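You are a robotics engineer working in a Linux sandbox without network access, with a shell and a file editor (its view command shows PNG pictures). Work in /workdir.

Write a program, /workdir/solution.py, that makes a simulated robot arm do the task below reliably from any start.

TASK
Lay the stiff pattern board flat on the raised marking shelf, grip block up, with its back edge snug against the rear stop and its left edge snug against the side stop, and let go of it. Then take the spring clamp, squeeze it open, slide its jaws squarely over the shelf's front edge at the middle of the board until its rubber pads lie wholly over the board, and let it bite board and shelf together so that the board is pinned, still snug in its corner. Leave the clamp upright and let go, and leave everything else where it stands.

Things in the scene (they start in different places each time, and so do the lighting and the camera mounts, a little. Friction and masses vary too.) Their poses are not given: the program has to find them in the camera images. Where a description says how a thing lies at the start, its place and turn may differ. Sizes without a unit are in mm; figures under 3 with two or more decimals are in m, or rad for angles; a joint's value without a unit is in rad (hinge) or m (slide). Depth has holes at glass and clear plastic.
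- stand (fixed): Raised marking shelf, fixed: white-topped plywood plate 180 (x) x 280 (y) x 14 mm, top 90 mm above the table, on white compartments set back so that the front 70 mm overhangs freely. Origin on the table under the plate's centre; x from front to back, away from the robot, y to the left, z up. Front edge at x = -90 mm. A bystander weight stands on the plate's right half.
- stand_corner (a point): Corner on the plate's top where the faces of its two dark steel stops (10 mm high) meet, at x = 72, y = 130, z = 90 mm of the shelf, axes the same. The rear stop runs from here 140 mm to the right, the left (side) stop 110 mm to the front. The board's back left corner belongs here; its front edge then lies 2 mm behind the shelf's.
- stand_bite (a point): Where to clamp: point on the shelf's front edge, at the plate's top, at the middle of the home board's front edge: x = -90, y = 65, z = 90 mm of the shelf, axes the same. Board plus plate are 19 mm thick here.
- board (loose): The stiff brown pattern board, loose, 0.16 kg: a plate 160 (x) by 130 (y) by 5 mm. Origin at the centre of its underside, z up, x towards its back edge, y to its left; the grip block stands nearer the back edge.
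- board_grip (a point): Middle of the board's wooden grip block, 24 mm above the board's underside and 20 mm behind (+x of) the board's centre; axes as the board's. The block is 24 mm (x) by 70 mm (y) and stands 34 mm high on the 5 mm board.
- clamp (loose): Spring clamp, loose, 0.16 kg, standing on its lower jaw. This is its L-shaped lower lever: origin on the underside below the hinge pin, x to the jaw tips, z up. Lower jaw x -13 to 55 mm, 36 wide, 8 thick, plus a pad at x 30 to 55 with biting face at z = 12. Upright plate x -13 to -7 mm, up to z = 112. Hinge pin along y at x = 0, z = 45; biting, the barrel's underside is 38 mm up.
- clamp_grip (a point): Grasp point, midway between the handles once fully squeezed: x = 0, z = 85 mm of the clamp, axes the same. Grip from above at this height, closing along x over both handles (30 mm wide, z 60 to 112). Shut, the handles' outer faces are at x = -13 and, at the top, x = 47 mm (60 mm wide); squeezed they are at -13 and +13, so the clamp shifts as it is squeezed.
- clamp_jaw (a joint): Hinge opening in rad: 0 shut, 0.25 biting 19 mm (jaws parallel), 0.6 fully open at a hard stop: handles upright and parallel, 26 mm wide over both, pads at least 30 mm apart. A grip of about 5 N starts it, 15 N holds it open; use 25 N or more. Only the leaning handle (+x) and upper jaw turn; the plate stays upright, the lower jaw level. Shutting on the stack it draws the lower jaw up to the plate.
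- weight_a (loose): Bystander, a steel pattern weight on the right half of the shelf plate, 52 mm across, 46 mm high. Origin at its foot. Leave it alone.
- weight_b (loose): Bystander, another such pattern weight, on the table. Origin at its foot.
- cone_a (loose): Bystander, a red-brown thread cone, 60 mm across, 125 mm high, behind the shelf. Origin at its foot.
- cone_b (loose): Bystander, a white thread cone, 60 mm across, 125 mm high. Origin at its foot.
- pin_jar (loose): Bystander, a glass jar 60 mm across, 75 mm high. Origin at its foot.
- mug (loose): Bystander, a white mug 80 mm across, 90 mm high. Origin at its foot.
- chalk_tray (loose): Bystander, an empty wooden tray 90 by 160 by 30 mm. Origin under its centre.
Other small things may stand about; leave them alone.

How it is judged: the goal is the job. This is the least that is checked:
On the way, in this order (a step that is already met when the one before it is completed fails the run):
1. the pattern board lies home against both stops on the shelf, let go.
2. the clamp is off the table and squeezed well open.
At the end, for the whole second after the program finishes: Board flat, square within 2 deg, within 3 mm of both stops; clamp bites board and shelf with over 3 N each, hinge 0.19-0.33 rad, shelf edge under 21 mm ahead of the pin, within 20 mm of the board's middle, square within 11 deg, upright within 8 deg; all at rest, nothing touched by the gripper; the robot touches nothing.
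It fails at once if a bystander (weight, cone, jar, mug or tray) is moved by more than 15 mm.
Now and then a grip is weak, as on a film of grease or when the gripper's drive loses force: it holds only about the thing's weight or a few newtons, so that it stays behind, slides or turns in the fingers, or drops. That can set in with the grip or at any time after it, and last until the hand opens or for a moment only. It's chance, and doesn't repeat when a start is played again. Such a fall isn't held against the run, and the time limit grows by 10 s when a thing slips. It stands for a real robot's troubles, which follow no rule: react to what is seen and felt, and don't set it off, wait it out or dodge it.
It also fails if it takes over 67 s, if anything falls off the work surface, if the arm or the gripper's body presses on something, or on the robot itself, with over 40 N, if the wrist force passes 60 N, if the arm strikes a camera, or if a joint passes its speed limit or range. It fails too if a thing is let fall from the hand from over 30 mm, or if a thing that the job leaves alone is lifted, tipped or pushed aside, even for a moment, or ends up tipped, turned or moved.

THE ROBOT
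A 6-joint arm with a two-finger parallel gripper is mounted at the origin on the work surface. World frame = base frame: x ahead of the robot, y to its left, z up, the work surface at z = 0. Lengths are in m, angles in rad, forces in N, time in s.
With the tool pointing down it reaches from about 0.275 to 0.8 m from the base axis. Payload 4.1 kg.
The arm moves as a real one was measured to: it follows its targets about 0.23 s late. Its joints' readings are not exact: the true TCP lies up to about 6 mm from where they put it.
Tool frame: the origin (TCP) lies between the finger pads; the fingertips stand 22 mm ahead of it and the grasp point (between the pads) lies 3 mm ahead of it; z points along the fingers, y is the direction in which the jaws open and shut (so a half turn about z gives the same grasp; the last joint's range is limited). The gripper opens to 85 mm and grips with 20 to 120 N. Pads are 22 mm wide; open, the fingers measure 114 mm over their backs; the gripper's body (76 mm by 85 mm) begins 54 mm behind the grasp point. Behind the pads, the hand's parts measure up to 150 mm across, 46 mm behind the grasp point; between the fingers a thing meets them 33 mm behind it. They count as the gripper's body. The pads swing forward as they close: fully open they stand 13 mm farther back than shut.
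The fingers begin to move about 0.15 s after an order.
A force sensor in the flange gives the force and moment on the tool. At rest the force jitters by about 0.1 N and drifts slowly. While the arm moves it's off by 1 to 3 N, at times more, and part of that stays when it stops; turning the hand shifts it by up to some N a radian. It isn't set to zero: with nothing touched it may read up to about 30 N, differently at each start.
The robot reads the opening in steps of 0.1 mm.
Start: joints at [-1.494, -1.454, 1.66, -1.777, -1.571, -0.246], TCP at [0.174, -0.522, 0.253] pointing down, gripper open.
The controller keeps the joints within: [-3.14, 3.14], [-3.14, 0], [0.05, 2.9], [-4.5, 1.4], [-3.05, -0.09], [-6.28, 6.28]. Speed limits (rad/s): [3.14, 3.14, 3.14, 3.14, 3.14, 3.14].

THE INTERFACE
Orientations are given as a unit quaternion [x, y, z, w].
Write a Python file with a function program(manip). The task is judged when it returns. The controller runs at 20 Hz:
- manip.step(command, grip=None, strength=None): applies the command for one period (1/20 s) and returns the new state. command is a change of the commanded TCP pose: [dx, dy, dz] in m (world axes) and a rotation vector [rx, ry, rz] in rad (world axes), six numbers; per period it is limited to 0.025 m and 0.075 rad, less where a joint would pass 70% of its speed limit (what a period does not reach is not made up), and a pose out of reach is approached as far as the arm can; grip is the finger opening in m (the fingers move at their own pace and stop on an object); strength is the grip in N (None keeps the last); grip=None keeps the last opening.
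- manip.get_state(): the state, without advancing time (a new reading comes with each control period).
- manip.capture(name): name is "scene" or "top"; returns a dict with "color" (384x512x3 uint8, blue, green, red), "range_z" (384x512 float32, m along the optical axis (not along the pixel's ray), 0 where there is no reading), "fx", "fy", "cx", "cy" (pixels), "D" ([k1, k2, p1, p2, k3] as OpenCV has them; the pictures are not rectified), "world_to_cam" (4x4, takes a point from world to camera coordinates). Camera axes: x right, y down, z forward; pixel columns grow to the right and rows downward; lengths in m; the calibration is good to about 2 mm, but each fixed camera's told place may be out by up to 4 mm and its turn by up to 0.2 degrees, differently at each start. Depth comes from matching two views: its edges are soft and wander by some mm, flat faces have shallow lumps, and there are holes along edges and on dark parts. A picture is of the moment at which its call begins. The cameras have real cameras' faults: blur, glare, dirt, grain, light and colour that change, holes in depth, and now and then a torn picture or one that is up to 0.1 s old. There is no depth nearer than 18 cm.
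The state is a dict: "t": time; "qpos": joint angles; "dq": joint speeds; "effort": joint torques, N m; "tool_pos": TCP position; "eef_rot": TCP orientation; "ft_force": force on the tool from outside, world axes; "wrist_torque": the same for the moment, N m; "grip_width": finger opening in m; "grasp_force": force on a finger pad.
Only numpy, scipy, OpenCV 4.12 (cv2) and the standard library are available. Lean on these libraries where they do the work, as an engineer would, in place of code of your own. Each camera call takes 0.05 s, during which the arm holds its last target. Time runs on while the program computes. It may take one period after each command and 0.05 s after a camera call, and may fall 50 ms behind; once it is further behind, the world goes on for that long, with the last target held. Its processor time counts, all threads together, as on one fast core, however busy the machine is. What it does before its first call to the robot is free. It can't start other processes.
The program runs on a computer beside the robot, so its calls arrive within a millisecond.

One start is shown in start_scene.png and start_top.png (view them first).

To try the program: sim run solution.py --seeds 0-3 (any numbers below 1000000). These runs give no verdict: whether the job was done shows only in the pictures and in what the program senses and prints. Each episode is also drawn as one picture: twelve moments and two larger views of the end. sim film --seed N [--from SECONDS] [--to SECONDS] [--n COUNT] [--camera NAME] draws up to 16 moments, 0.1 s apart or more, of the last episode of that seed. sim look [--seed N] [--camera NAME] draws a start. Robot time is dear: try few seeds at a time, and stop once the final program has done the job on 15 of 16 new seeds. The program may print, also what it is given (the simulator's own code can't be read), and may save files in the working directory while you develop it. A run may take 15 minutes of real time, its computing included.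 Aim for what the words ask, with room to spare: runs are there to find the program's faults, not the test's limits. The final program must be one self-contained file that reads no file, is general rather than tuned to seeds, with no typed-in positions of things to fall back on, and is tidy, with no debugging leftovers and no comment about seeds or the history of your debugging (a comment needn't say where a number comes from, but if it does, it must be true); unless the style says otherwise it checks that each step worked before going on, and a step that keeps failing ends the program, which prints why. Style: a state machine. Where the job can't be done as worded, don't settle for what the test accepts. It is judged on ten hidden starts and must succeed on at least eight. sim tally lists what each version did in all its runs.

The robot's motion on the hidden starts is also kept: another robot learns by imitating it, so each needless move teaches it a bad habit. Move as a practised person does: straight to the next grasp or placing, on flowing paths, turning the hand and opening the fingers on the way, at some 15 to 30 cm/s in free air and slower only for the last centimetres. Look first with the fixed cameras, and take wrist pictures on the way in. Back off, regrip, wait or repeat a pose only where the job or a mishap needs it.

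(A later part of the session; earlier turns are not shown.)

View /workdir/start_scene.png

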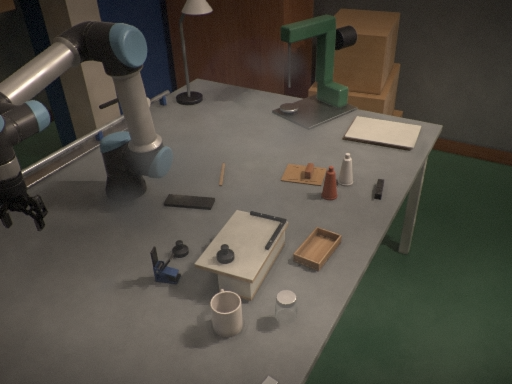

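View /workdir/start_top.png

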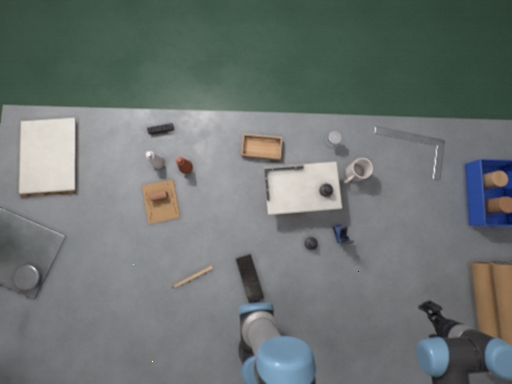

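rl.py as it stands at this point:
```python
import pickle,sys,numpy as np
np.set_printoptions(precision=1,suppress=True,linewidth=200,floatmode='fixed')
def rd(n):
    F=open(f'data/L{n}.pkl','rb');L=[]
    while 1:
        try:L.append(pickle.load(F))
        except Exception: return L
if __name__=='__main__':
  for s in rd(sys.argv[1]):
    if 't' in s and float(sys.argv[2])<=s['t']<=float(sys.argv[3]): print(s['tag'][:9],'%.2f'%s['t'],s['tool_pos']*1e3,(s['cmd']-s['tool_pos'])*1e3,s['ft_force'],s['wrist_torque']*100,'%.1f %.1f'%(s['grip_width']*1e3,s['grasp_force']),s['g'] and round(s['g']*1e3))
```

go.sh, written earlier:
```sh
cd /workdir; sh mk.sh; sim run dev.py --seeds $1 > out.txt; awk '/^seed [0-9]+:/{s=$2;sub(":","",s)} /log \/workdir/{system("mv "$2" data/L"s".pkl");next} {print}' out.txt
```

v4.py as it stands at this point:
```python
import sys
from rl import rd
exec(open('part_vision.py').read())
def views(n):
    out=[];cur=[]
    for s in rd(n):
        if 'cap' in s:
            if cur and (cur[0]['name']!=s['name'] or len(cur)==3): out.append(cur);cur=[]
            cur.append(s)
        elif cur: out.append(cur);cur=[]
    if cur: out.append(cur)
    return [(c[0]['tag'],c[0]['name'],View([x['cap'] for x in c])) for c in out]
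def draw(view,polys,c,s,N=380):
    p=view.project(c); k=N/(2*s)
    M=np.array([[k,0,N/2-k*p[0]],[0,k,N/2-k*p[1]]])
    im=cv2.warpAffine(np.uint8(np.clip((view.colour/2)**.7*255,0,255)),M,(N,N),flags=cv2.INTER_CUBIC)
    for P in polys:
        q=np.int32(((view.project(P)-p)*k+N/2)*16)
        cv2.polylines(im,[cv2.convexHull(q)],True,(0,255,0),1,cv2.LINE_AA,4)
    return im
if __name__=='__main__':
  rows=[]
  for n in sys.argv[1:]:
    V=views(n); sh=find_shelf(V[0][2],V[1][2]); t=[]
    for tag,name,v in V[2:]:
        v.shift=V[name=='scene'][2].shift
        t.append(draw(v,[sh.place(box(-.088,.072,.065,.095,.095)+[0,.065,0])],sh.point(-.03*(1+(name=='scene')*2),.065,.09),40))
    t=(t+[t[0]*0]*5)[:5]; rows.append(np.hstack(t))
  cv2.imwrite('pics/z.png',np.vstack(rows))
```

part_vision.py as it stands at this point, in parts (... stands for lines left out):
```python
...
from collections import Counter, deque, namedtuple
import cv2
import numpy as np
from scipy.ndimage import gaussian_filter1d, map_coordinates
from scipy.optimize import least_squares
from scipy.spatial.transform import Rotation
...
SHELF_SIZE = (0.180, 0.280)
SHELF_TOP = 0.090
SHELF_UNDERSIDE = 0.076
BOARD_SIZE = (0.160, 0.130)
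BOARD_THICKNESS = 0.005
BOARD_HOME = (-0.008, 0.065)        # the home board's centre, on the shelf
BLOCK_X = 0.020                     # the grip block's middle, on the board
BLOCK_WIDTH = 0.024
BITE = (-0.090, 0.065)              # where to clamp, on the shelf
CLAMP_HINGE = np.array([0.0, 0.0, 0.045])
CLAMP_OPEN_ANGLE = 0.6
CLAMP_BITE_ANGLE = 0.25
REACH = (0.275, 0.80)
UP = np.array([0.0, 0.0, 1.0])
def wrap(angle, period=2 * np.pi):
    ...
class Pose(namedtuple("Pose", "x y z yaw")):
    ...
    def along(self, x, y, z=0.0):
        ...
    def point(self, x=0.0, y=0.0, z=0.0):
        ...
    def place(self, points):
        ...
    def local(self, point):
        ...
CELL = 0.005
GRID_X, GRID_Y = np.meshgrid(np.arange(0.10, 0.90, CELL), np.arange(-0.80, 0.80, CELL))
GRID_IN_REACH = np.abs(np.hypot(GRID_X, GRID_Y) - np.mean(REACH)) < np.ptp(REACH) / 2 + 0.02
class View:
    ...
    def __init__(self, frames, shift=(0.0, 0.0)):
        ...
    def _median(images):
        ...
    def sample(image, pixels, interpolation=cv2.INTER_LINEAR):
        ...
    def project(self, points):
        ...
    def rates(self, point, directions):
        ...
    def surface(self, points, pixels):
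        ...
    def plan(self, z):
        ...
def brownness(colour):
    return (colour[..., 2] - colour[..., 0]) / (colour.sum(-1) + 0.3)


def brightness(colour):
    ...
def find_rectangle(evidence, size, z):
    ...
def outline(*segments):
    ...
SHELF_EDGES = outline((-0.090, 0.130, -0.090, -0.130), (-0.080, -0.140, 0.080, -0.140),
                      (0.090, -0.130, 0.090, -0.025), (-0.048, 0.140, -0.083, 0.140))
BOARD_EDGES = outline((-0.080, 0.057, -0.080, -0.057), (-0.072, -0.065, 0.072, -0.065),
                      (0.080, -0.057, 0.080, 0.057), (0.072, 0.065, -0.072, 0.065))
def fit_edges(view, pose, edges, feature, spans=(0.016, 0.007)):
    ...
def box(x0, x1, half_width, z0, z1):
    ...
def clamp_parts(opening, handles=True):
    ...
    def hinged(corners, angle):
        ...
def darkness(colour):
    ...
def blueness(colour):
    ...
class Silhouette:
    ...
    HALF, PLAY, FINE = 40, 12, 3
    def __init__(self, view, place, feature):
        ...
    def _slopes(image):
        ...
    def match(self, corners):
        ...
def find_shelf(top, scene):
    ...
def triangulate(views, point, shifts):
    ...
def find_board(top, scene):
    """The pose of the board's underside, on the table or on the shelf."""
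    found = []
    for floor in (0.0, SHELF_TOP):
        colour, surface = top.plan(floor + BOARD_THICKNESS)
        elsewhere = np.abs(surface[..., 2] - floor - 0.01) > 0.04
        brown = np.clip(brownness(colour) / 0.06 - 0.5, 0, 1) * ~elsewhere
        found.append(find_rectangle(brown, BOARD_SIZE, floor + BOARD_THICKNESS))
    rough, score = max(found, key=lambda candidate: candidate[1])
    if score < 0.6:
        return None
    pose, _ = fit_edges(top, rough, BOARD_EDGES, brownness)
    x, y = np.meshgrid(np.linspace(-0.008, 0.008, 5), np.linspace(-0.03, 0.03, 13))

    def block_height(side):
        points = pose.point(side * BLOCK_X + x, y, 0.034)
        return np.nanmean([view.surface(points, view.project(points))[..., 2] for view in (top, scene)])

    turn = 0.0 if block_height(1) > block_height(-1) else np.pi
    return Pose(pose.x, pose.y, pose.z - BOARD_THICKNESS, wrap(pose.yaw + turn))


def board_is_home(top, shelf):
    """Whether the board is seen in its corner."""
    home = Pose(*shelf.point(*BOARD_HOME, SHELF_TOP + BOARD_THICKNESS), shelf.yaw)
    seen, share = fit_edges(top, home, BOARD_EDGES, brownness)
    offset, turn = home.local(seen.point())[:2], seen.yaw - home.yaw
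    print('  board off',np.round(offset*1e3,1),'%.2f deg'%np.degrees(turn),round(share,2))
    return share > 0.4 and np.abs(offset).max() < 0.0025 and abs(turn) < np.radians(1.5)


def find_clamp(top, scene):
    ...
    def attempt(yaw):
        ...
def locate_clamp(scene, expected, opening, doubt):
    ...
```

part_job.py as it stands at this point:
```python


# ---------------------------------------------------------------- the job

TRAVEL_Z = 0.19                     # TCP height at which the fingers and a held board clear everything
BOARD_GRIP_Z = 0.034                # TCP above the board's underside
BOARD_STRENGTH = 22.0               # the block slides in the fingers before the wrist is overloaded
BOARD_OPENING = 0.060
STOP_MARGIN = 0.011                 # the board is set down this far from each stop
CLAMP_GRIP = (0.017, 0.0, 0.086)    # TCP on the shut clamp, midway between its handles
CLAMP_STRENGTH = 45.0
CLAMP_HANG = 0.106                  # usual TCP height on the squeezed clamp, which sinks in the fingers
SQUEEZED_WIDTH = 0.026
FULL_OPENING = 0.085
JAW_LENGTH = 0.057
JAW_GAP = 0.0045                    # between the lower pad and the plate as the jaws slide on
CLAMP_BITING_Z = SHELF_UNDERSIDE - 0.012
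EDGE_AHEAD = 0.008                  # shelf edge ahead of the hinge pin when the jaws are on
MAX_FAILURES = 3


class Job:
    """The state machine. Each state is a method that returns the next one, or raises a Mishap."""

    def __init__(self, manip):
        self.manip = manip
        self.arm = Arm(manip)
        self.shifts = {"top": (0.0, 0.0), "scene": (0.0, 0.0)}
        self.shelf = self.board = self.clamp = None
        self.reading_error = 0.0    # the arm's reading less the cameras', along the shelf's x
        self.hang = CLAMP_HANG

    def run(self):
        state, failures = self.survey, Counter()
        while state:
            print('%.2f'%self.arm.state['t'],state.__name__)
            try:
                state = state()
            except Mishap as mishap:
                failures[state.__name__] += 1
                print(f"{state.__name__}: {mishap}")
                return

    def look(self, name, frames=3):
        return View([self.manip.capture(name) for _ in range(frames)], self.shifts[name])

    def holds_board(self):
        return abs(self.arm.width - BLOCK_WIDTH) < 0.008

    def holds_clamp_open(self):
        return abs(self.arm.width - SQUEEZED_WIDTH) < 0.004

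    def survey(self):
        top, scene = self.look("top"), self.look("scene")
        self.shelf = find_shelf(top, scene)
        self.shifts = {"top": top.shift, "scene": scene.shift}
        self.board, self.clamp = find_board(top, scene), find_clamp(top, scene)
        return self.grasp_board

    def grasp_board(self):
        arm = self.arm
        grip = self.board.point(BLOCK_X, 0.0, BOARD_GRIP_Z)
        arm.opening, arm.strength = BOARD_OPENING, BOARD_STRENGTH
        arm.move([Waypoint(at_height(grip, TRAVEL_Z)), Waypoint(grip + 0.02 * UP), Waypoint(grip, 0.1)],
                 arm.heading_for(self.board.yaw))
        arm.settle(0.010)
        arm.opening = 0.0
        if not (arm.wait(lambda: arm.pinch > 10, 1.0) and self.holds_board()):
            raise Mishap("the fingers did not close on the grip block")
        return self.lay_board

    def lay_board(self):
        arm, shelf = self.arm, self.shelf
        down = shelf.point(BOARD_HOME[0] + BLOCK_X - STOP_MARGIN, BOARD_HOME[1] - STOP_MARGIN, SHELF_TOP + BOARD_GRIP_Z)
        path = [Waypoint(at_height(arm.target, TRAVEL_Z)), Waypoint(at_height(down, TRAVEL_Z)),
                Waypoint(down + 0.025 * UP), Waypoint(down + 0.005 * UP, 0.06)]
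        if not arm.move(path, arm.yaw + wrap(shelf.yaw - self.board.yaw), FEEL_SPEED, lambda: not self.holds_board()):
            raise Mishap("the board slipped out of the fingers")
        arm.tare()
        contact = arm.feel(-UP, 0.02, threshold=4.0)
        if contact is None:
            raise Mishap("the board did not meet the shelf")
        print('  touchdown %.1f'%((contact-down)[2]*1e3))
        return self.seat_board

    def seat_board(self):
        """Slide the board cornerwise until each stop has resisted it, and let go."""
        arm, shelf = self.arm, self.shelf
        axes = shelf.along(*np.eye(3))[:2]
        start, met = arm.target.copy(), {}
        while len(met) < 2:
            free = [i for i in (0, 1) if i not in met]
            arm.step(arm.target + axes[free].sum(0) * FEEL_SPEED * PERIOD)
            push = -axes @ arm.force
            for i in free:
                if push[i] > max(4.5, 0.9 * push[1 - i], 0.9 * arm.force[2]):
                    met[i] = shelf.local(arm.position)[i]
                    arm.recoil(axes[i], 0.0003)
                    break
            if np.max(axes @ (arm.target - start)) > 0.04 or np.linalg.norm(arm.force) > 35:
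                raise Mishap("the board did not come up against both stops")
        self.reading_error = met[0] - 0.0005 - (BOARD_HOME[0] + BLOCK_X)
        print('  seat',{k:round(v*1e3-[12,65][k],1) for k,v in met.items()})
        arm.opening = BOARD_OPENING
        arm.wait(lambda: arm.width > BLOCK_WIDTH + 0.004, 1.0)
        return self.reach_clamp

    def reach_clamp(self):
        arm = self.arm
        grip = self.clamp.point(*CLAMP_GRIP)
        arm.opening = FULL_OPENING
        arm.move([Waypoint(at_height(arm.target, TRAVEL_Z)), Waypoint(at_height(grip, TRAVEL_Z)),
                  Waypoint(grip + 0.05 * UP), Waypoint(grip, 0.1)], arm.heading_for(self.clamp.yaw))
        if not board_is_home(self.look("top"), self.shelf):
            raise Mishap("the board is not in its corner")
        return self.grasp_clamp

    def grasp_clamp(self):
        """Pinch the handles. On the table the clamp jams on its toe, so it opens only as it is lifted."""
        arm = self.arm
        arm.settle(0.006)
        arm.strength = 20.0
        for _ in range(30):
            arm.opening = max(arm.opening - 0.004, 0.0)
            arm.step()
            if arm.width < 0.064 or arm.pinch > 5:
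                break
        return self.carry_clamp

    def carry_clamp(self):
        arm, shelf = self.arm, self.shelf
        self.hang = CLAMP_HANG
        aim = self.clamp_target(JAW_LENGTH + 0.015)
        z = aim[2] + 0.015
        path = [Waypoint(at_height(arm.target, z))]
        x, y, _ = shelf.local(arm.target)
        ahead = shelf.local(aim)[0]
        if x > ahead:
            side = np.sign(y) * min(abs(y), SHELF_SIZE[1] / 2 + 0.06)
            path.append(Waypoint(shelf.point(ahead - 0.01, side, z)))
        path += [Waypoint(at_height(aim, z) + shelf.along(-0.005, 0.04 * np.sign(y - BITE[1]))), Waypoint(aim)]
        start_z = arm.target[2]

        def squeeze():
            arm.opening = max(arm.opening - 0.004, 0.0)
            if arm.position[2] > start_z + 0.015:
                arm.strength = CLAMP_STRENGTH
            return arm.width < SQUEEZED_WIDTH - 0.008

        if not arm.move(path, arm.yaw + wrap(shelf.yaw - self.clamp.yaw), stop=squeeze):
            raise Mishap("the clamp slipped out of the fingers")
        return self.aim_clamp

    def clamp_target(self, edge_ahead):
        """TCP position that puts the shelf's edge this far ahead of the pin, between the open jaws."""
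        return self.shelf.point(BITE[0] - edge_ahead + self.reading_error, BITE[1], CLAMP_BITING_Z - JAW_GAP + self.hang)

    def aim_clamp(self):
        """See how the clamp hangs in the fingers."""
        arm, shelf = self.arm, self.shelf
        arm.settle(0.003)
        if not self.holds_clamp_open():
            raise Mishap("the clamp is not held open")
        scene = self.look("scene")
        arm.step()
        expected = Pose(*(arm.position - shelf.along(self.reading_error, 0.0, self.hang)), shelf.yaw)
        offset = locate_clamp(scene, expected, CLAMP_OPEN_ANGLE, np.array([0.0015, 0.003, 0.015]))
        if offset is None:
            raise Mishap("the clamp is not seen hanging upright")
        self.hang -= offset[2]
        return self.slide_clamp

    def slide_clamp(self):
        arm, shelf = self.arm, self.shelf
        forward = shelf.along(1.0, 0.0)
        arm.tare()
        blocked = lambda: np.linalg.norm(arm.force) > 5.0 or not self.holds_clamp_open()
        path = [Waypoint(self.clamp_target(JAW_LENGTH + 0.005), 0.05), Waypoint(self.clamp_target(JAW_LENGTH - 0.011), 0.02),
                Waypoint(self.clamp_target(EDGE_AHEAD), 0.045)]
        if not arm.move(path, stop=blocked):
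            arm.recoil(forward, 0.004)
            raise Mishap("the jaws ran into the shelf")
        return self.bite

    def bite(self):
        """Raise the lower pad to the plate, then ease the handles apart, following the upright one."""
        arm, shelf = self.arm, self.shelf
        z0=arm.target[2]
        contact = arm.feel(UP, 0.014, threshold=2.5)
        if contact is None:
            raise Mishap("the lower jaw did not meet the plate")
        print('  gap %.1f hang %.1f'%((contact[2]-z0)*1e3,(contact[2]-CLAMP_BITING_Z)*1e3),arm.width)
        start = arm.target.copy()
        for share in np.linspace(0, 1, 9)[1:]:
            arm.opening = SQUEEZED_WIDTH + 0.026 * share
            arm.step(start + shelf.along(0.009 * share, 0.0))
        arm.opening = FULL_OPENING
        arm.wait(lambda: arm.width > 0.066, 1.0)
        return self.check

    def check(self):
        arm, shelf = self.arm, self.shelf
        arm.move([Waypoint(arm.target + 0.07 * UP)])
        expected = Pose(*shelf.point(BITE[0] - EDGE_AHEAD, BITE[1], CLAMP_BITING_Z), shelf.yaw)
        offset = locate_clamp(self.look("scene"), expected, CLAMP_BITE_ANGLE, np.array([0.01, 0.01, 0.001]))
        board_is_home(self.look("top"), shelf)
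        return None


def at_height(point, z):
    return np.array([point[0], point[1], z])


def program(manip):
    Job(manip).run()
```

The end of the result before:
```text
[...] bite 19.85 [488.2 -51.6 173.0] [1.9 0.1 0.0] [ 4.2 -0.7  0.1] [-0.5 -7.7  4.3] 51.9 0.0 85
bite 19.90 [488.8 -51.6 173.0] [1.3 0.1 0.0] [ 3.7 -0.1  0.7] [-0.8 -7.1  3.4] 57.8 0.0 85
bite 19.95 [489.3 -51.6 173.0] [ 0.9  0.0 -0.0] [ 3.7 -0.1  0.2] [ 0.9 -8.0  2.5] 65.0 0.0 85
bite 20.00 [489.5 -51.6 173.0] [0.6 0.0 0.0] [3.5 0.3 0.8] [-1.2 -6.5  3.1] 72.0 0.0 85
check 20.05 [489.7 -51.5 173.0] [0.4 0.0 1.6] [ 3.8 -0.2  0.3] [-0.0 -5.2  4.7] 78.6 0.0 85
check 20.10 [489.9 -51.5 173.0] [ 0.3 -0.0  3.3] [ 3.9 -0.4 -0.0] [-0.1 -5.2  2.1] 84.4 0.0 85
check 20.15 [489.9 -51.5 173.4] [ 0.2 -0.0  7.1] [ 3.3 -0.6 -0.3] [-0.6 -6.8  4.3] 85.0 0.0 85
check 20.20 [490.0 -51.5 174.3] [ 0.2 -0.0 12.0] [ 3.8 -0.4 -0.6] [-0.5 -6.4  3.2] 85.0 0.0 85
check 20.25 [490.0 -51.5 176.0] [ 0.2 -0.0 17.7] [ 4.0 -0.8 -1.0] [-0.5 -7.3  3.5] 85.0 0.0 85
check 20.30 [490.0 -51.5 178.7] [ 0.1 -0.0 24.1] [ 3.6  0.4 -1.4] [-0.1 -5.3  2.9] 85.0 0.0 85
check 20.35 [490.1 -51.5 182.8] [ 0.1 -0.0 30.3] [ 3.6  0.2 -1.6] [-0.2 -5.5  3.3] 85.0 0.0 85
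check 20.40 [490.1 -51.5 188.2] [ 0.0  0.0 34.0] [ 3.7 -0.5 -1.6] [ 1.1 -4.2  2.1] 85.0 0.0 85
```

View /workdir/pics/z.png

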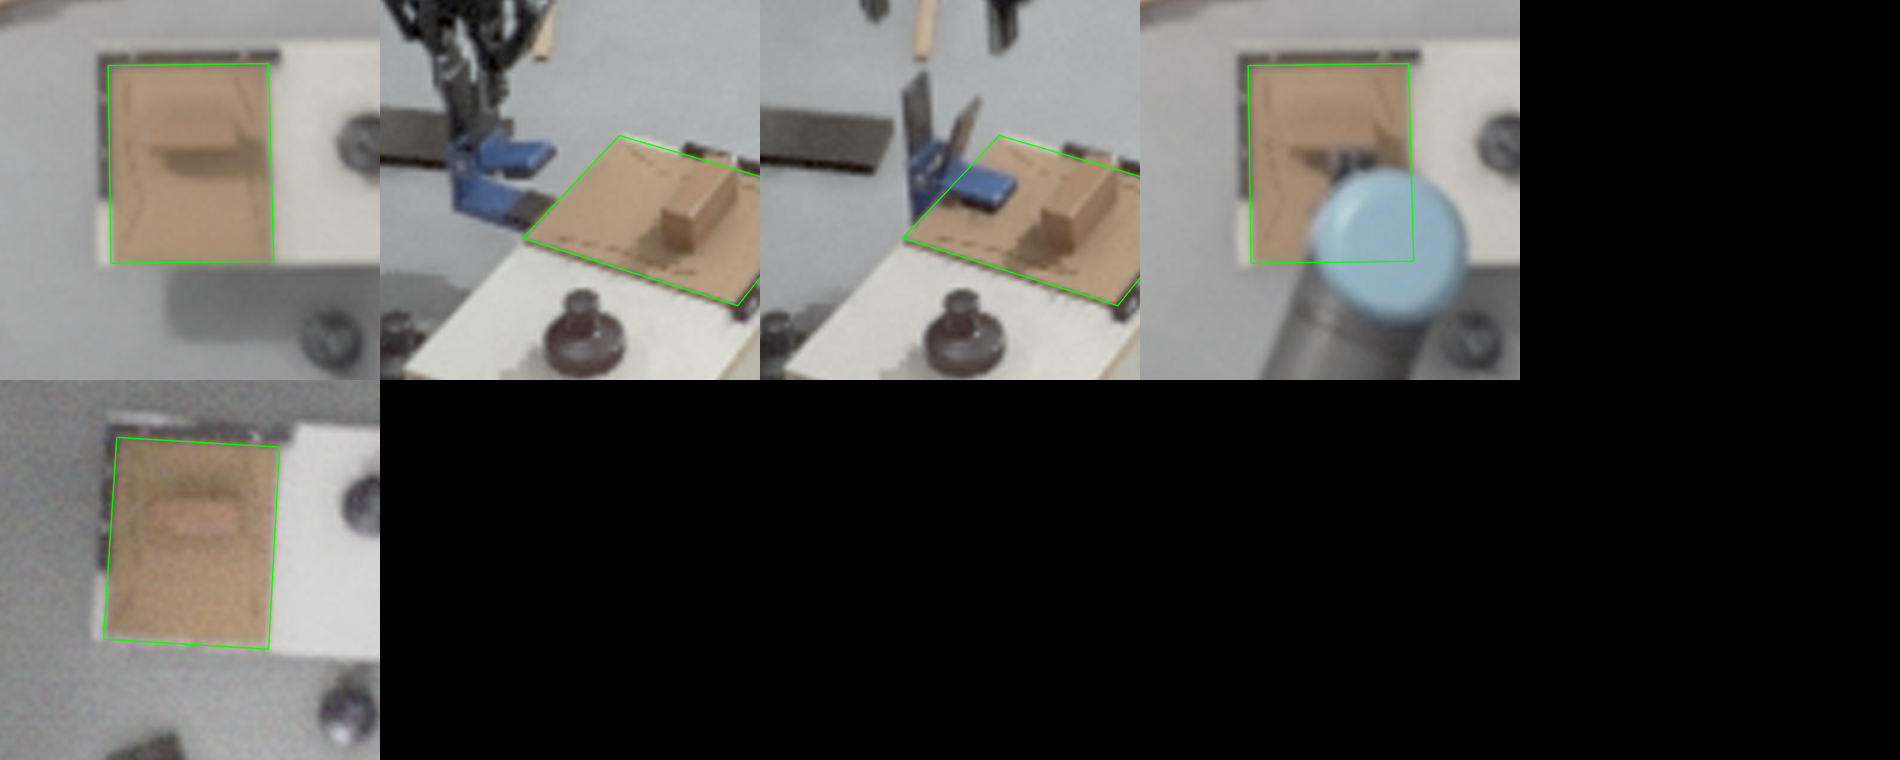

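```bash
cd /workdir; cat > v5.py <<'E'
from v4 import *
np.set_printoptions(precision=1,suppress=True,floatmode='fixed')
F={'norm':brownness,'r-b':lambda c:c[...,2]-c[...,0],'r-g':lambda c:c[...,2]-c[...,1],'lin':lambda c:c[...,2]**2.2-c[...,0]**2.2}
for n in sys.argv[1:]:
    V=views(n); sh=find_shelf(V[0][2],V[1][2])
    for tag,name,v in V[2:]:
        v.shift=V[name=='scene'][2].shift
        home = Pose(*sh.point(*BOARD_HOME, .095), sh.yaw); o=[]
        for k,f in F.items():
            seen,share=fit_edges(v,home,BOARD_EDGES,f)
            o.append('%s %s %.2f %.2f'%(k,home.local(seen.point())[:2]*1e3,np.degrees(seen.yaw-home.yaw),share))
        print(n,tag,name,' | '.join(o))
E
python3 v5.py 3 6
```

```text
3 reach_clamp top norm [2.0 2.2] 0.24 0.70 | r-b [0.6 0.4] 0.19 1.00 | r-g [0.8 0.2] 0.48 1.00 | lin [-0.6 -1.5] 0.03 0.87
3 aim_clamp scene norm [-1.2  0.2] 0.50 0.65 | r-b [-1.2 -2.6] 0.58 0.68 | r-g [-0.7 -3.0] 0.76 0.62 | lin [-2.4 -0.2] 0.09 0.86
3 check scene norm [-0.4 -0.2] 1.04 0.58 | r-b [-1.9 -2.3] 0.72 0.62 | r-g [-1.8 -2.7] 0.69 0.66 | lin [-2.4 -0.2] 0.00 0.70
3 check top norm [3.5 1.4] 1.40 0.56 | r-b [0.9 0.1] 0.72 0.72 | r-g [ 1.2 -0.0] 0.64 0.72 | lin [-1.2 -1.3] -0.47 0.58
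6 reach_clamp top norm [4.2 2.1] -0.12 0.83 | r-b [2.3 0.2] -0.19 0.92 | r-g [1.8 0.1] 0.41 0.84 | lin [-0.2 -2.0] -0.33 0.93
```

```bash
cd /workdir; python3 - <<'E'
s=open('part_vision.py').read()
s=s.replace("return (colour[..., 2] - colour[..., 0]) / (colour.sum(-1) + 0.3)","return colour[..., 2] - colour[..., 0]")
s=s.replace("np.clip(brownness(colour) / 0.06 - 0.5, 0, 1)","np.clip(brownness(colour) / (brightness(colour) + 0.1) / 0.18 - 0.5, 0, 1)")
s=s.replace("share > 0.4 and np.abs(offset).max() < 0.0025 and abs(turn) < np.radians(1.5)","share > 0.4 and -0.0025 < offset.min() and offset.max() < 0.005 and abs(turn) < np.radians(1.8)")
open('part_vision.py','w').write(s)
s=open('part_job.py').read()
s=s.replace("arm.feel(UP, 0.014, threshold=2.5)","arm.feel(UP, 0.012, 0.008, 2.5)").replace("JAW_GAP = 0.0045 ","JAW_GAP = 0.0035 ").replace("CLAMP_HANG = 0.106","CLAMP_HANG = 0.110")
s=s.replace("shelf.along(0.009 * share, 0.0))","shelf.along(0.009, 0.0, -0.002) * share)")
s=s.replace("print('%.2f'%self.arm.state['t'],state.__name__)","pass")
open('part_job.py','w').write(s)
E
sh go.sh 0,1,2,4,5,6,7,8
```

```text
seed 0: ran (22.69 s, 0.34 s of it while the program computed)
  peaks (forces smoothed over 0.04 s; joint_speed as a share of its limit): {'wrist_N': 19.99, 'joint_speed': 0.27}
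  printed:
      clamp score 0.68
      touchdown -0.2
      seat {1: np.float64(-1.0), 0: np.float64(2.7)}
      board off [ 0.  -0.4] 0.30 deg 1.0
      held clamp 0.78 [-0.1 -0.9] [-0.  -0.   3.5]
      gap 7.2 hang 110.2 0.02431
      held clamp 0.43 [-0.6 -0.1] [-2.  -0.8  0. ]
      board off [ 0.7 -0.5] 0.41 deg 0.74
seed 1: ran (22.9 s, 0.35 s of it while the program computed)
  peaks (forces smoothed over 0.04 s; joint_speed as a share of its limit): {'wrist_N': 19.2, 'joint_speed': 0.25}
  printed:
      clamp score 0.80
      touchdown 0.1
      seat {1: np.float64(-3.8), 0: np.float64(3.1)}
      board off [ 1.1 -0.9] 0.27 deg 0.92
      held clamp 0.77 [-0.  -0.6] [-0.   0.   2.3]
      gap 6.8 hang 111.0 0.02431
      held clamp 0.56 [-0.1 -0.1] [-0.6  0.6  0. ]
      board off [ 2. -1.] -0.02 deg 0.55
seed 2: ran (23.46 s, 0.41 s of it while the program computed)
  peaks (forces smoothed over 0.04 s; joint_speed as a share of its limit): {'wrist_N': 21.74, 'joint_speed': 0.31}
  printed:
      clamp score 0.75
      touchdown 0.1
      seat {1: np.float64(-1.1), 0: np.float64(0.8)}
      board off [0.4 0.6] 0.33 deg 0.98
      held clamp 0.61 [-0.7 -0.5] [-0.5 -1.8  2.8]
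      gap 6.0 hang 109.7 0.02431
      held clamp 0.39 [-2.1  0.4] [-4.3 -5.8 -0. ]
      board off [0.9 0.6] 0.11 deg 0.68
seed 4: ran (23.36 s, 0.36 s of it while the program computed)
  peaks (forces smoothed over 0.04 s; joint_speed as a share of its limit): {'wrist_N': 21.66, 'joint_speed': 0.32}
  printed:
      clamp score 0.73
      touchdown -0.1
      seat {1: np.float64(-3.9), 0: np.float64(6.6)}
      board off [0.3 0.3] 0.31 deg 1.0
      held clamp 0.75 [-0.9  0.2] [-0.6 -2.7  0.4]
      gap 3.6 hang 109.7 0.02431
      held clamp 0.43 [-1.5  0.6] [-1.5 -5.6 -0. ]
      board off [0.4 0.3] -0.01 deg 0.71
seed 5: ran (20.42 s, 0.33 s of it while the program computed)
  peaks (forces smoothed over 0.04 s; joint_speed as a share of its limit): {'wrist_N': 15.14, 'joint_speed': 0.4}
  printed:
      clamp score 0.80
      touchdown 1.2
      seat {1: np.float64(0.2), 0: np.float64(4.0)}
      board off [0.5 0.3] 0.20 deg 0.83
      held clamp 0.72 [-0.1 -0.6] [-0.1 -0.3  2.7]
      gap 7.2 hang 111.0 0.024569999999999998
      held clamp 0.43 [-1.2  0. ] [-3.4 -2.5 -0. ]
      board off [1.7 0.6] -0.37 deg 0.68
seed 6: ran (5.32 s, 0.32 s of it while the program computed)
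  peaks (forces smoothed over 0.04 s; joint_speed as a share of its limit): {'wrist_N': 2.96, 'joint_speed': 0.31}
  printed:
      clamp score 0.84
    lay_board: the board slipped out of the fingers
seed 7: ran (23.96 s, 0.36 s of it while the program computed)
  peaks (forces smoothed over 0.04 s; joint_speed as a share of its limit): {'wrist_N': 20.39, 'joint_speed': 0.27}
  printed:
      clamp score 0.77
      touchdown -0.3
      seat {1: np.float64(-1.7), 0: np.float64(1.2)}
      board off [-0.2 -0.1] 0.16 deg 0.97
      held clamp 0.74 [-0.5 -0.2] [-0.4 -1.3  1.4]
      gap 4.5 hang 109.6 0.02431
      held clamp 0.48 [-0.6  0.6] [ 0.2 -3.7 -0. ]
      board off [0.4 0.1] -0.03 deg 0.65
seed 8: ran (20.64 s, 0.34 s of it while the program computed)
  peaks (forces smoothed over 0.04 s; joint_speed as a share of its limit): {'wrist_N': 21.44, 'joint_speed': 0.32}
  printed:
      clamp score 0.82
      touchdown 0.1
      seat {0: np.float64(-0.5), 1: np.float64(0.9)}
      board off [0.9 0.9] 0.18 deg 1.0
      held clamp 0.72 [-0.1 -0.2] [-0.1 -0.3  0.9]
      gap 4.4 hang 110.1 0.02431
      held clamp 0.45 [-0.6  0.8] [-0.1 -4.4 -0.1]
      board off [1.4 0.6] 0.51 deg 0.72
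seed 0 drawn, picture: /workdir/pics/film_24_0.png
seed 1 drawn, picture: /workdir/pics/film_24_1.png
seed 2 drawn, picture: /workdir/pics/film_24_2.png
seed 4 drawn, picture: /workdir/pics/film_24_4.png
seed 5 drawn, picture: /workdir/pics/film_24_5.png
seed 6 drawn, picture: /workdir/pics/film_24_6.png
seed 7 drawn, picture: /workdir/pics/film_24_7.png
seed 8 drawn, picture: /workdir/pics/film_24_8.png
8 run
```

```bash
cd /workdir; python3 rl.py 6 3.0 6; python3 v4.py 0 1 2 4 5
```

View /workdir/pics/film_24_6.png

View /workdir/pics/z.png

```text
grasp_boa 3.02 [ 523.2 -490.1   42.6] [ 0.0  0.1 -8.6] [-3.0  9.9  1.0] [ 33.6  10.9 -14.6] 60.1 0.0 60
grasp_boa 3.07 [ 523.2 -490.1   39.8] [ 0.0  0.0 -5.8] [-2.4 10.0  1.2] [ 31.6  10.1 -14.7] 60.1 0.0 0.0
grasp_boa 3.12 [ 523.2 -490.1   37.8] [ 0.0 -0.0 -3.8] [-2.5  9.7  1.6] [ 31.7  12.5 -14.2] 60.1 0.0 0.0
grasp_boa 3.17 [ 523.2 -490.0   36.5] [ 0.0 -0.0 -2.5] [-2.7  9.7  1.8] [ 33.8  11.1 -14.1] 60.1 0.0 0.0
grasp_boa 3.22 [ 523.2 -490.1   35.6] [ 0.0 -0.0 -1.6] [-2.3  9.7  2.1] [ 34.3  10.8 -16.3] 54.2 0.0 0.0
grasp_boa 3.27 [ 523.2 -490.0   35.1] [ 0.0 -0.0 -1.1] [-2.8  9.6  1.4] [ 30.5  10.1 -16.1] 46.8 0.0 0.0
grasp_boa 3.32 [ 523.2 -490.0   34.7] [ 0.0 -0.0 -0.7] [-2.2  9.6  1.4] [ 31.0  10.9 -14.5] 39.3 0.0 0.0
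grasp_boa 3.37 [ 523.2 -490.1   34.5] [ 0.0 -0.0 -0.5] [-2.8  9.7  1.8] [ 32.9  10.4 -15.4] 31.7 0.0 0.0
grasp_boa 3.42 [ 523.2 -490.1   34.3] [ 0.0 -0.0 -0.3] [-8.7  9.4  1.5] [ 27.5 109.3 -15.9] 24.2 0.4 0.0
grasp_boa 3.47 [ 523.3 -490.1   34.3] [-0.0  0.1 -0.3] [-2.9  9.8  2.5] [ 43.1  18.0 -13.8] 23.7 23.0 0.0
lay_board 3.52 [ 523.3 -490.1   34.3] [-0.0  0.1  1.5] [-3.5 10.3  5.0] [ 58.7  32.3 -14.4] 23.7 23.4 0.0
lay_board 3.57 [ 523.3 -490.1   34.4] [-0.0  0.1  3.3] [-2.4  8.9  1.1] [ 21.4   1.0 -13.6] 23.7 23.0 0.0
lay_board 3.62 [ 523.2 -490.0   34.6] [ 0.0 -0.1  7.2] [-2.5  9.4 -0.7] [ 31.3   8.3 -14.4] 23.7 22.5 0.0
lay_board 3.67 [ 523.1 -489.9   35.3] [ 0.1 -0.2 12.5] [-3.1  9.3 -1.2] [ 29.8   7.5 -12.5] 23.7 22.2 0.0
lay_board 3.72 [ 523.1 -489.9   36.9] [ 0.1 -0.2 18.5] [-3.2  9.9 -1.3] [ 31.3   9.1 -15.0] 23.8 17.7 0.0
lay_board 3.77 [ 523.1 -489.9   39.7] [ 0.1 -0.2 25.1] [-2.7  9.3 -0.6] [ 29.0  -0.5 -15.8] 23.8 14.2 0.0
lay_board 3.82 [ 523.1 -489.9   43.9] [ 0.1 -0.2 32.0] [-3.0  9.2 -1.0] [ 29.1   9.9 -15.5] 23.8 12.3 0.0
lay_board 3.87 [ 523.1 -489.9   49.5] [ 0.1 -0.1 39.2] [-3.1  9.9 -1.9] [ 31.6  15.0 -14.6] 23.8 10.2 0.0
lay_board 3.92 [ 523.2 -490.0   56.7] [ 0.1 -0.0 45.9] [-3.1 10.4 -1.2] [ 34.4  21.8 -15.4] 23.8 7.7 0.0
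lay_board 3.97 [ 523.2 -490.1   65.5] [-0.0  0.1 50.9] [-2.7 10.7 -0.2] [ 33.2  13.7 -15.8] 22.4 0.0 0.0
lay_board 4.02 [ 523.4 -490.3   75.8] [-0.2  0.2 54.2] [-2.6  9.2 -0.2] [ 31.5   8.6 -15.1] 14.3 0.0 0.0
```

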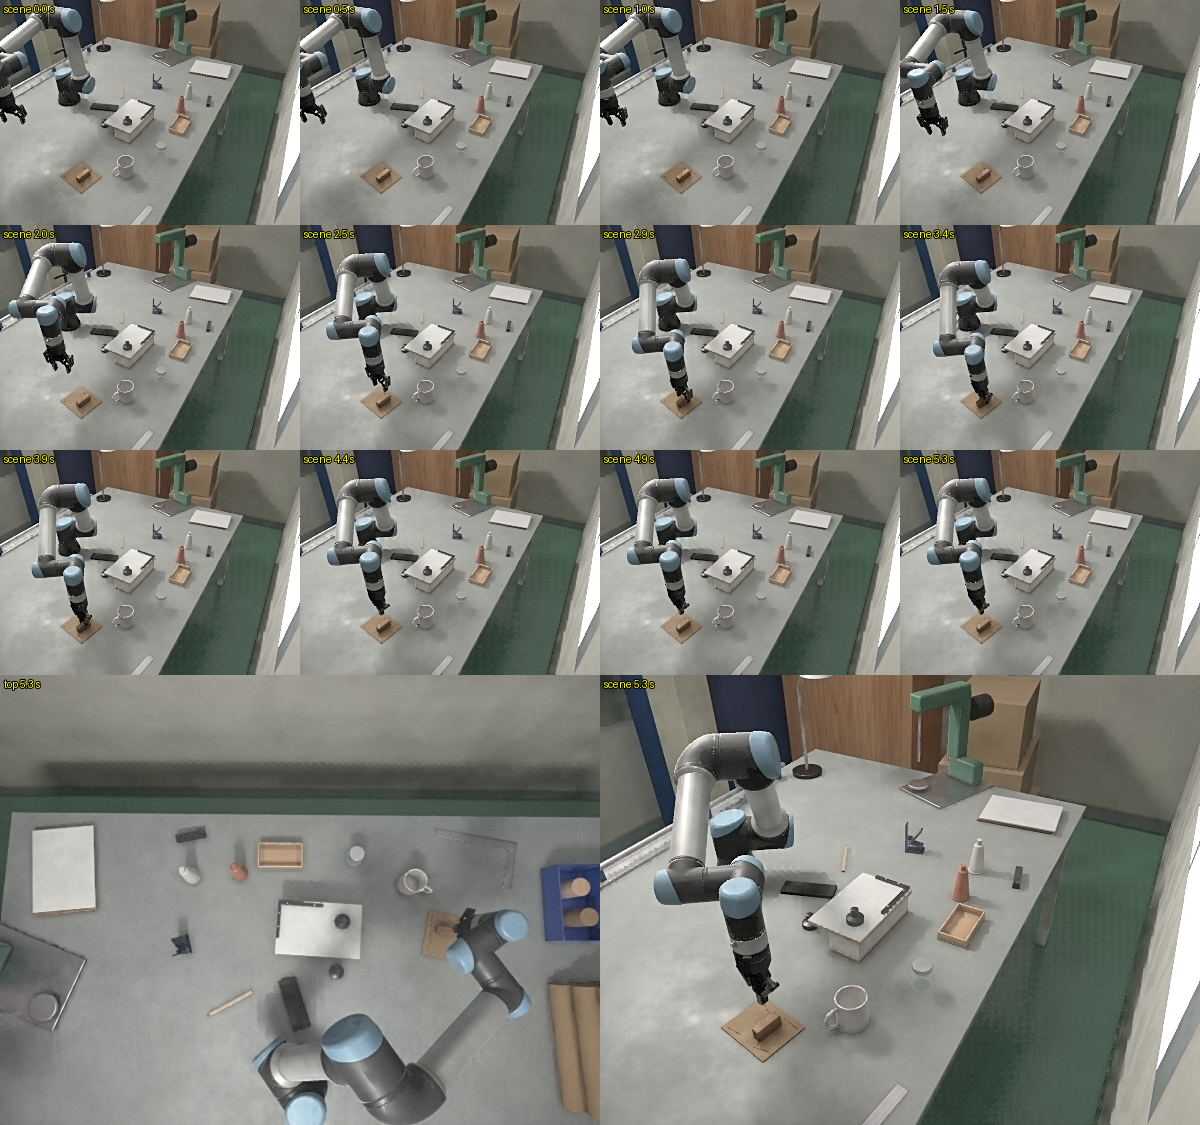

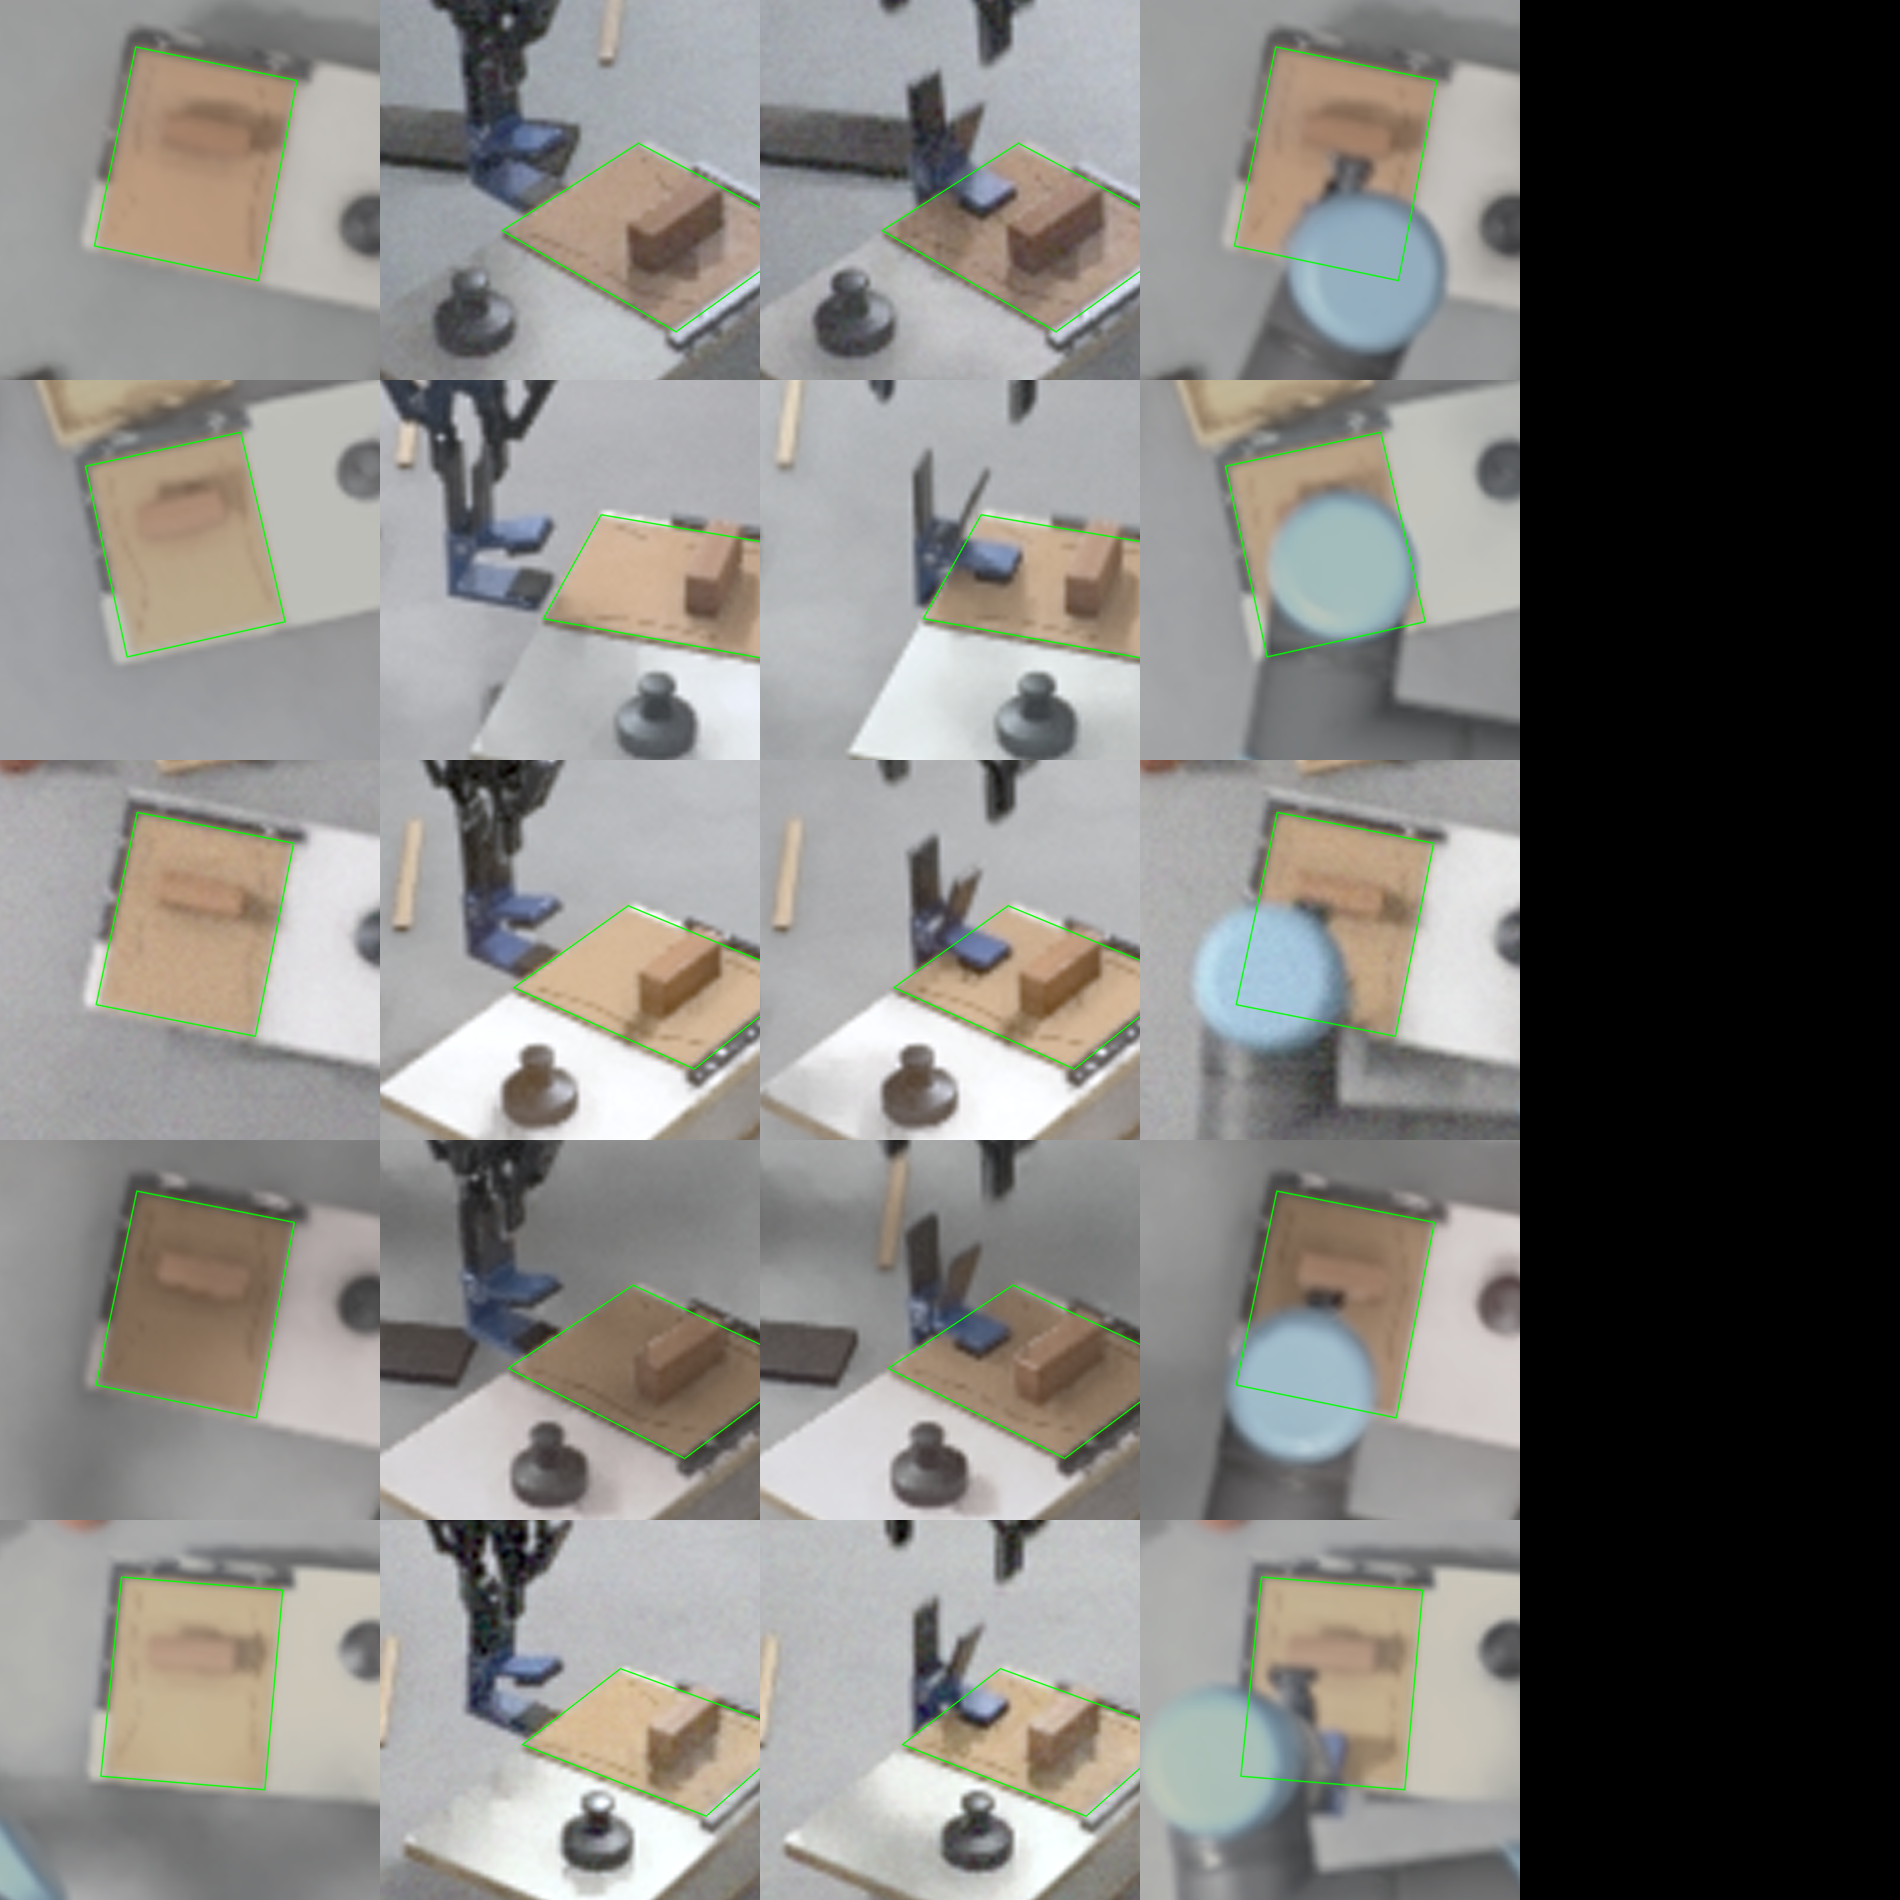

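```bash
cd /workdir; cat > v6.py <<'E'
from v4 import *
from scipy.optimize import minimize
np.set_printoptions(precision=1,suppress=True,floatmode='fixed')
S=[]
for n,re in zip('0 1 2 3 4 5 7 8'.split(),(2.7,3.1,.8,-.4,6.6,4,1.2,-.5)):
    V=views(n); sh=find_shelf(V[0][2],V[1][2]); L=[s for s in rd(n) if 't' in s]
    c=find_clamp(V[0][2],V[1][2]); g=c.point(.017,0,.086)
    r=[s for s in L if s['tag']=='reach_clamp' and s['tool_pos'][2]<.125 and s['t']>L[0]['t']+0 and np.linalg.norm(s['tool_pos']-g)<.1]
    G=[s for s in L if s['tag']=='grasp_clamp']; t0=G[3]['wrist_torque']
    G+=[s for s in L if s['tag']=='carry_clamp'][:3]
    print(n,re,'resid',c.local(r[0]['tool_pos'])[:2]*1e3-[17,0],[(round(s['grip_width']*1e3),round(float((s['wrist_torque']-t0)@c.along(0,1))*100)) for s in G[-8:-2]])
    C=np.array([sh.local(s['tool_pos']) for s in L if s['tag']=='carry_clamp']); m=abs(C[:,1])<.165
    print('   tip clearance',(-.09-.057+re/1e3-C[m,0].max())*1e3)
    a=[s for s in L if s['tag']=='aim_clamp'][-1]
    for tag,name,v in V[2:]:
        v.shift=V[name=='scene'][2].shift
        if name=='scene':
            e=Pose(*(a['tool_pos']-sh.along(re/1e3-.0005,0,.110)),sh.yaw) if tag=='aim_clamp' else Pose(*sh.point(-.098,.065,.064),sh.yaw)
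            S.append((tag,v,e,Silhouette(v,e.point(.01,0,.035),blueness)))
def parts(p,op,low):
    z0,z1,hw,x1,cx,cz0,cz1,chw,lx=p/1e3
    h=lambda c,a:Rotation.from_rotvec([0,a-op,0]).apply(c-CLAMP_HINGE)+CLAMP_HINGE
    return np.array([box(-.013,lx,.018,0,.008)]*low+[box(-.013,-.007,.018,0 if low else .012,.06),box(-.013,cx,chw,cz0,cz1),h(box(0,x1,hw,z0,z1),.25)])
def ev(p): return [s.match(e.place(parts(p,.6 if t=='aim_clamp' else .25,t=='aim_clamp'))) for t,v,e,s in S]
p0=np.array([36,43,15,55,8,36,53,18,34.])
r=minimize(lambda p:-np.mean([x[0] for x in ev(p)]),p0,method='Nelder-Mead',options=dict(maxfev=250,initial_simplex=np.vstack([p0,p0+3*np.eye(9)])))
print(r.x,r.fun)
for p in (p0,r.x):
    E=ev(p); print([(round(a,2),b) for a,b in E[::2]]);print([(round(a,2),b) for a,b in E[1::2]])
E
OMP_NUM_THREADS=1 python3 v6.py | grep -v "clamp score" | sed 's/array//g'
```

```text
0 2.7 resid [0.2 0.1] [(77, -2), (73, -1), (69, -3), (65, -3), (61, -5), (59, 28)]
   tip clearance 16.664188741769227
1 3.1 resid [0.3 0.0] [(77, 1), (73, -1), (69, 2), (65, 0), (61, -1), (59, 12)]
   tip clearance 19.32943515942462
2 0.8 resid [0.2 0.1] [(77, -1), (73, -1), (69, -1), (65, 1), (61, -35), (59, 3)]
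   tip clearance 16.810272999287225
3 -0.4 resid [0.2 0.1] [(77, 1), (73, 2), (69, 1), (65, 6), (61, 2), (59, 5)]
   tip clearance 16.80931548166814
4 6.6 resid [0.2 0.1] [(77, -2), (73, -1), (69, -1), (65, -1), (61, 12), (59, 8)]
   tip clearance 13.3544739091932
5 4 resid [ 0.3 -0.1] [(77, -2), (73, -3), (69, -15), (65, -4), (61, 42), (60, 27)]
   tip clearance 17.205102072914062
7 1.2 resid [0.1 0.2] [(77, 0), (73, -1), (69, 1), (65, 0), (61, -1), (59, 34)]
   tip clearance 16.788095289693494
8 -0.5 resid [ 0.3 -0.1] [(77, 1), (73, 1), (69, 0), (65, -1), (61, -26), (59, 6)]
   tip clearance 16.864000722006057
[38.4 45.9 11.5 50.4 13.5 47.7 47.7 14.9 18.0] -0.7888970002532005
[(0.78, ([-0.1, -0.8])), (0.77, ([-0.0, -0.6])), (0.61, ([-0.6, -0.5])), (0.78, ([-0.5, -0.1])), (0.74, ([-0.9,  0.2])), (0.71, ([-0.1, -0.6])), (0.74, ([-0.4, -0.2])), (0.71, ([-0.1, -0.2]))]
[(0.67, ([-0.5, -0.9])), (0.72, ([ 0.6, -0.4])), (0.56, ([-1.2, -0.5])), (0.74, ([-0.3,  0.2])), (0.66, ([-1.4, -0.3])), (0.69, ([-0.6, -0.6])), (0.75, ([-0.7, -0.1])), (0.7, ([-0.0,  0.2]))]
[(0.82, ([ 1.1, -0.1])), (0.82, ([ 0.8, -0.0])), (0.76, ([0.3, 0.2])), (0.83, ([0.4, 0.4])), (0.81, ([0.1, 0.8])), (0.75, ([1.0, 0.1])), (0.79, ([0.5, 0.3])), (0.77, ([0.7, 0.3]))]
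[(0.72, ([ 0.0, -0.2])), (0.84, ([0.9, 0.3])), (0.66, ([-0.2,  0.7])), (0.87, ([-0.1,  0.9])), (0.74, ([-0.9,  0.7])), (0.8, ([-0.8,  0.0])), (0.81, ([-0.1,  0.7])), (0.83, ([0.2, 1.1]))]
```

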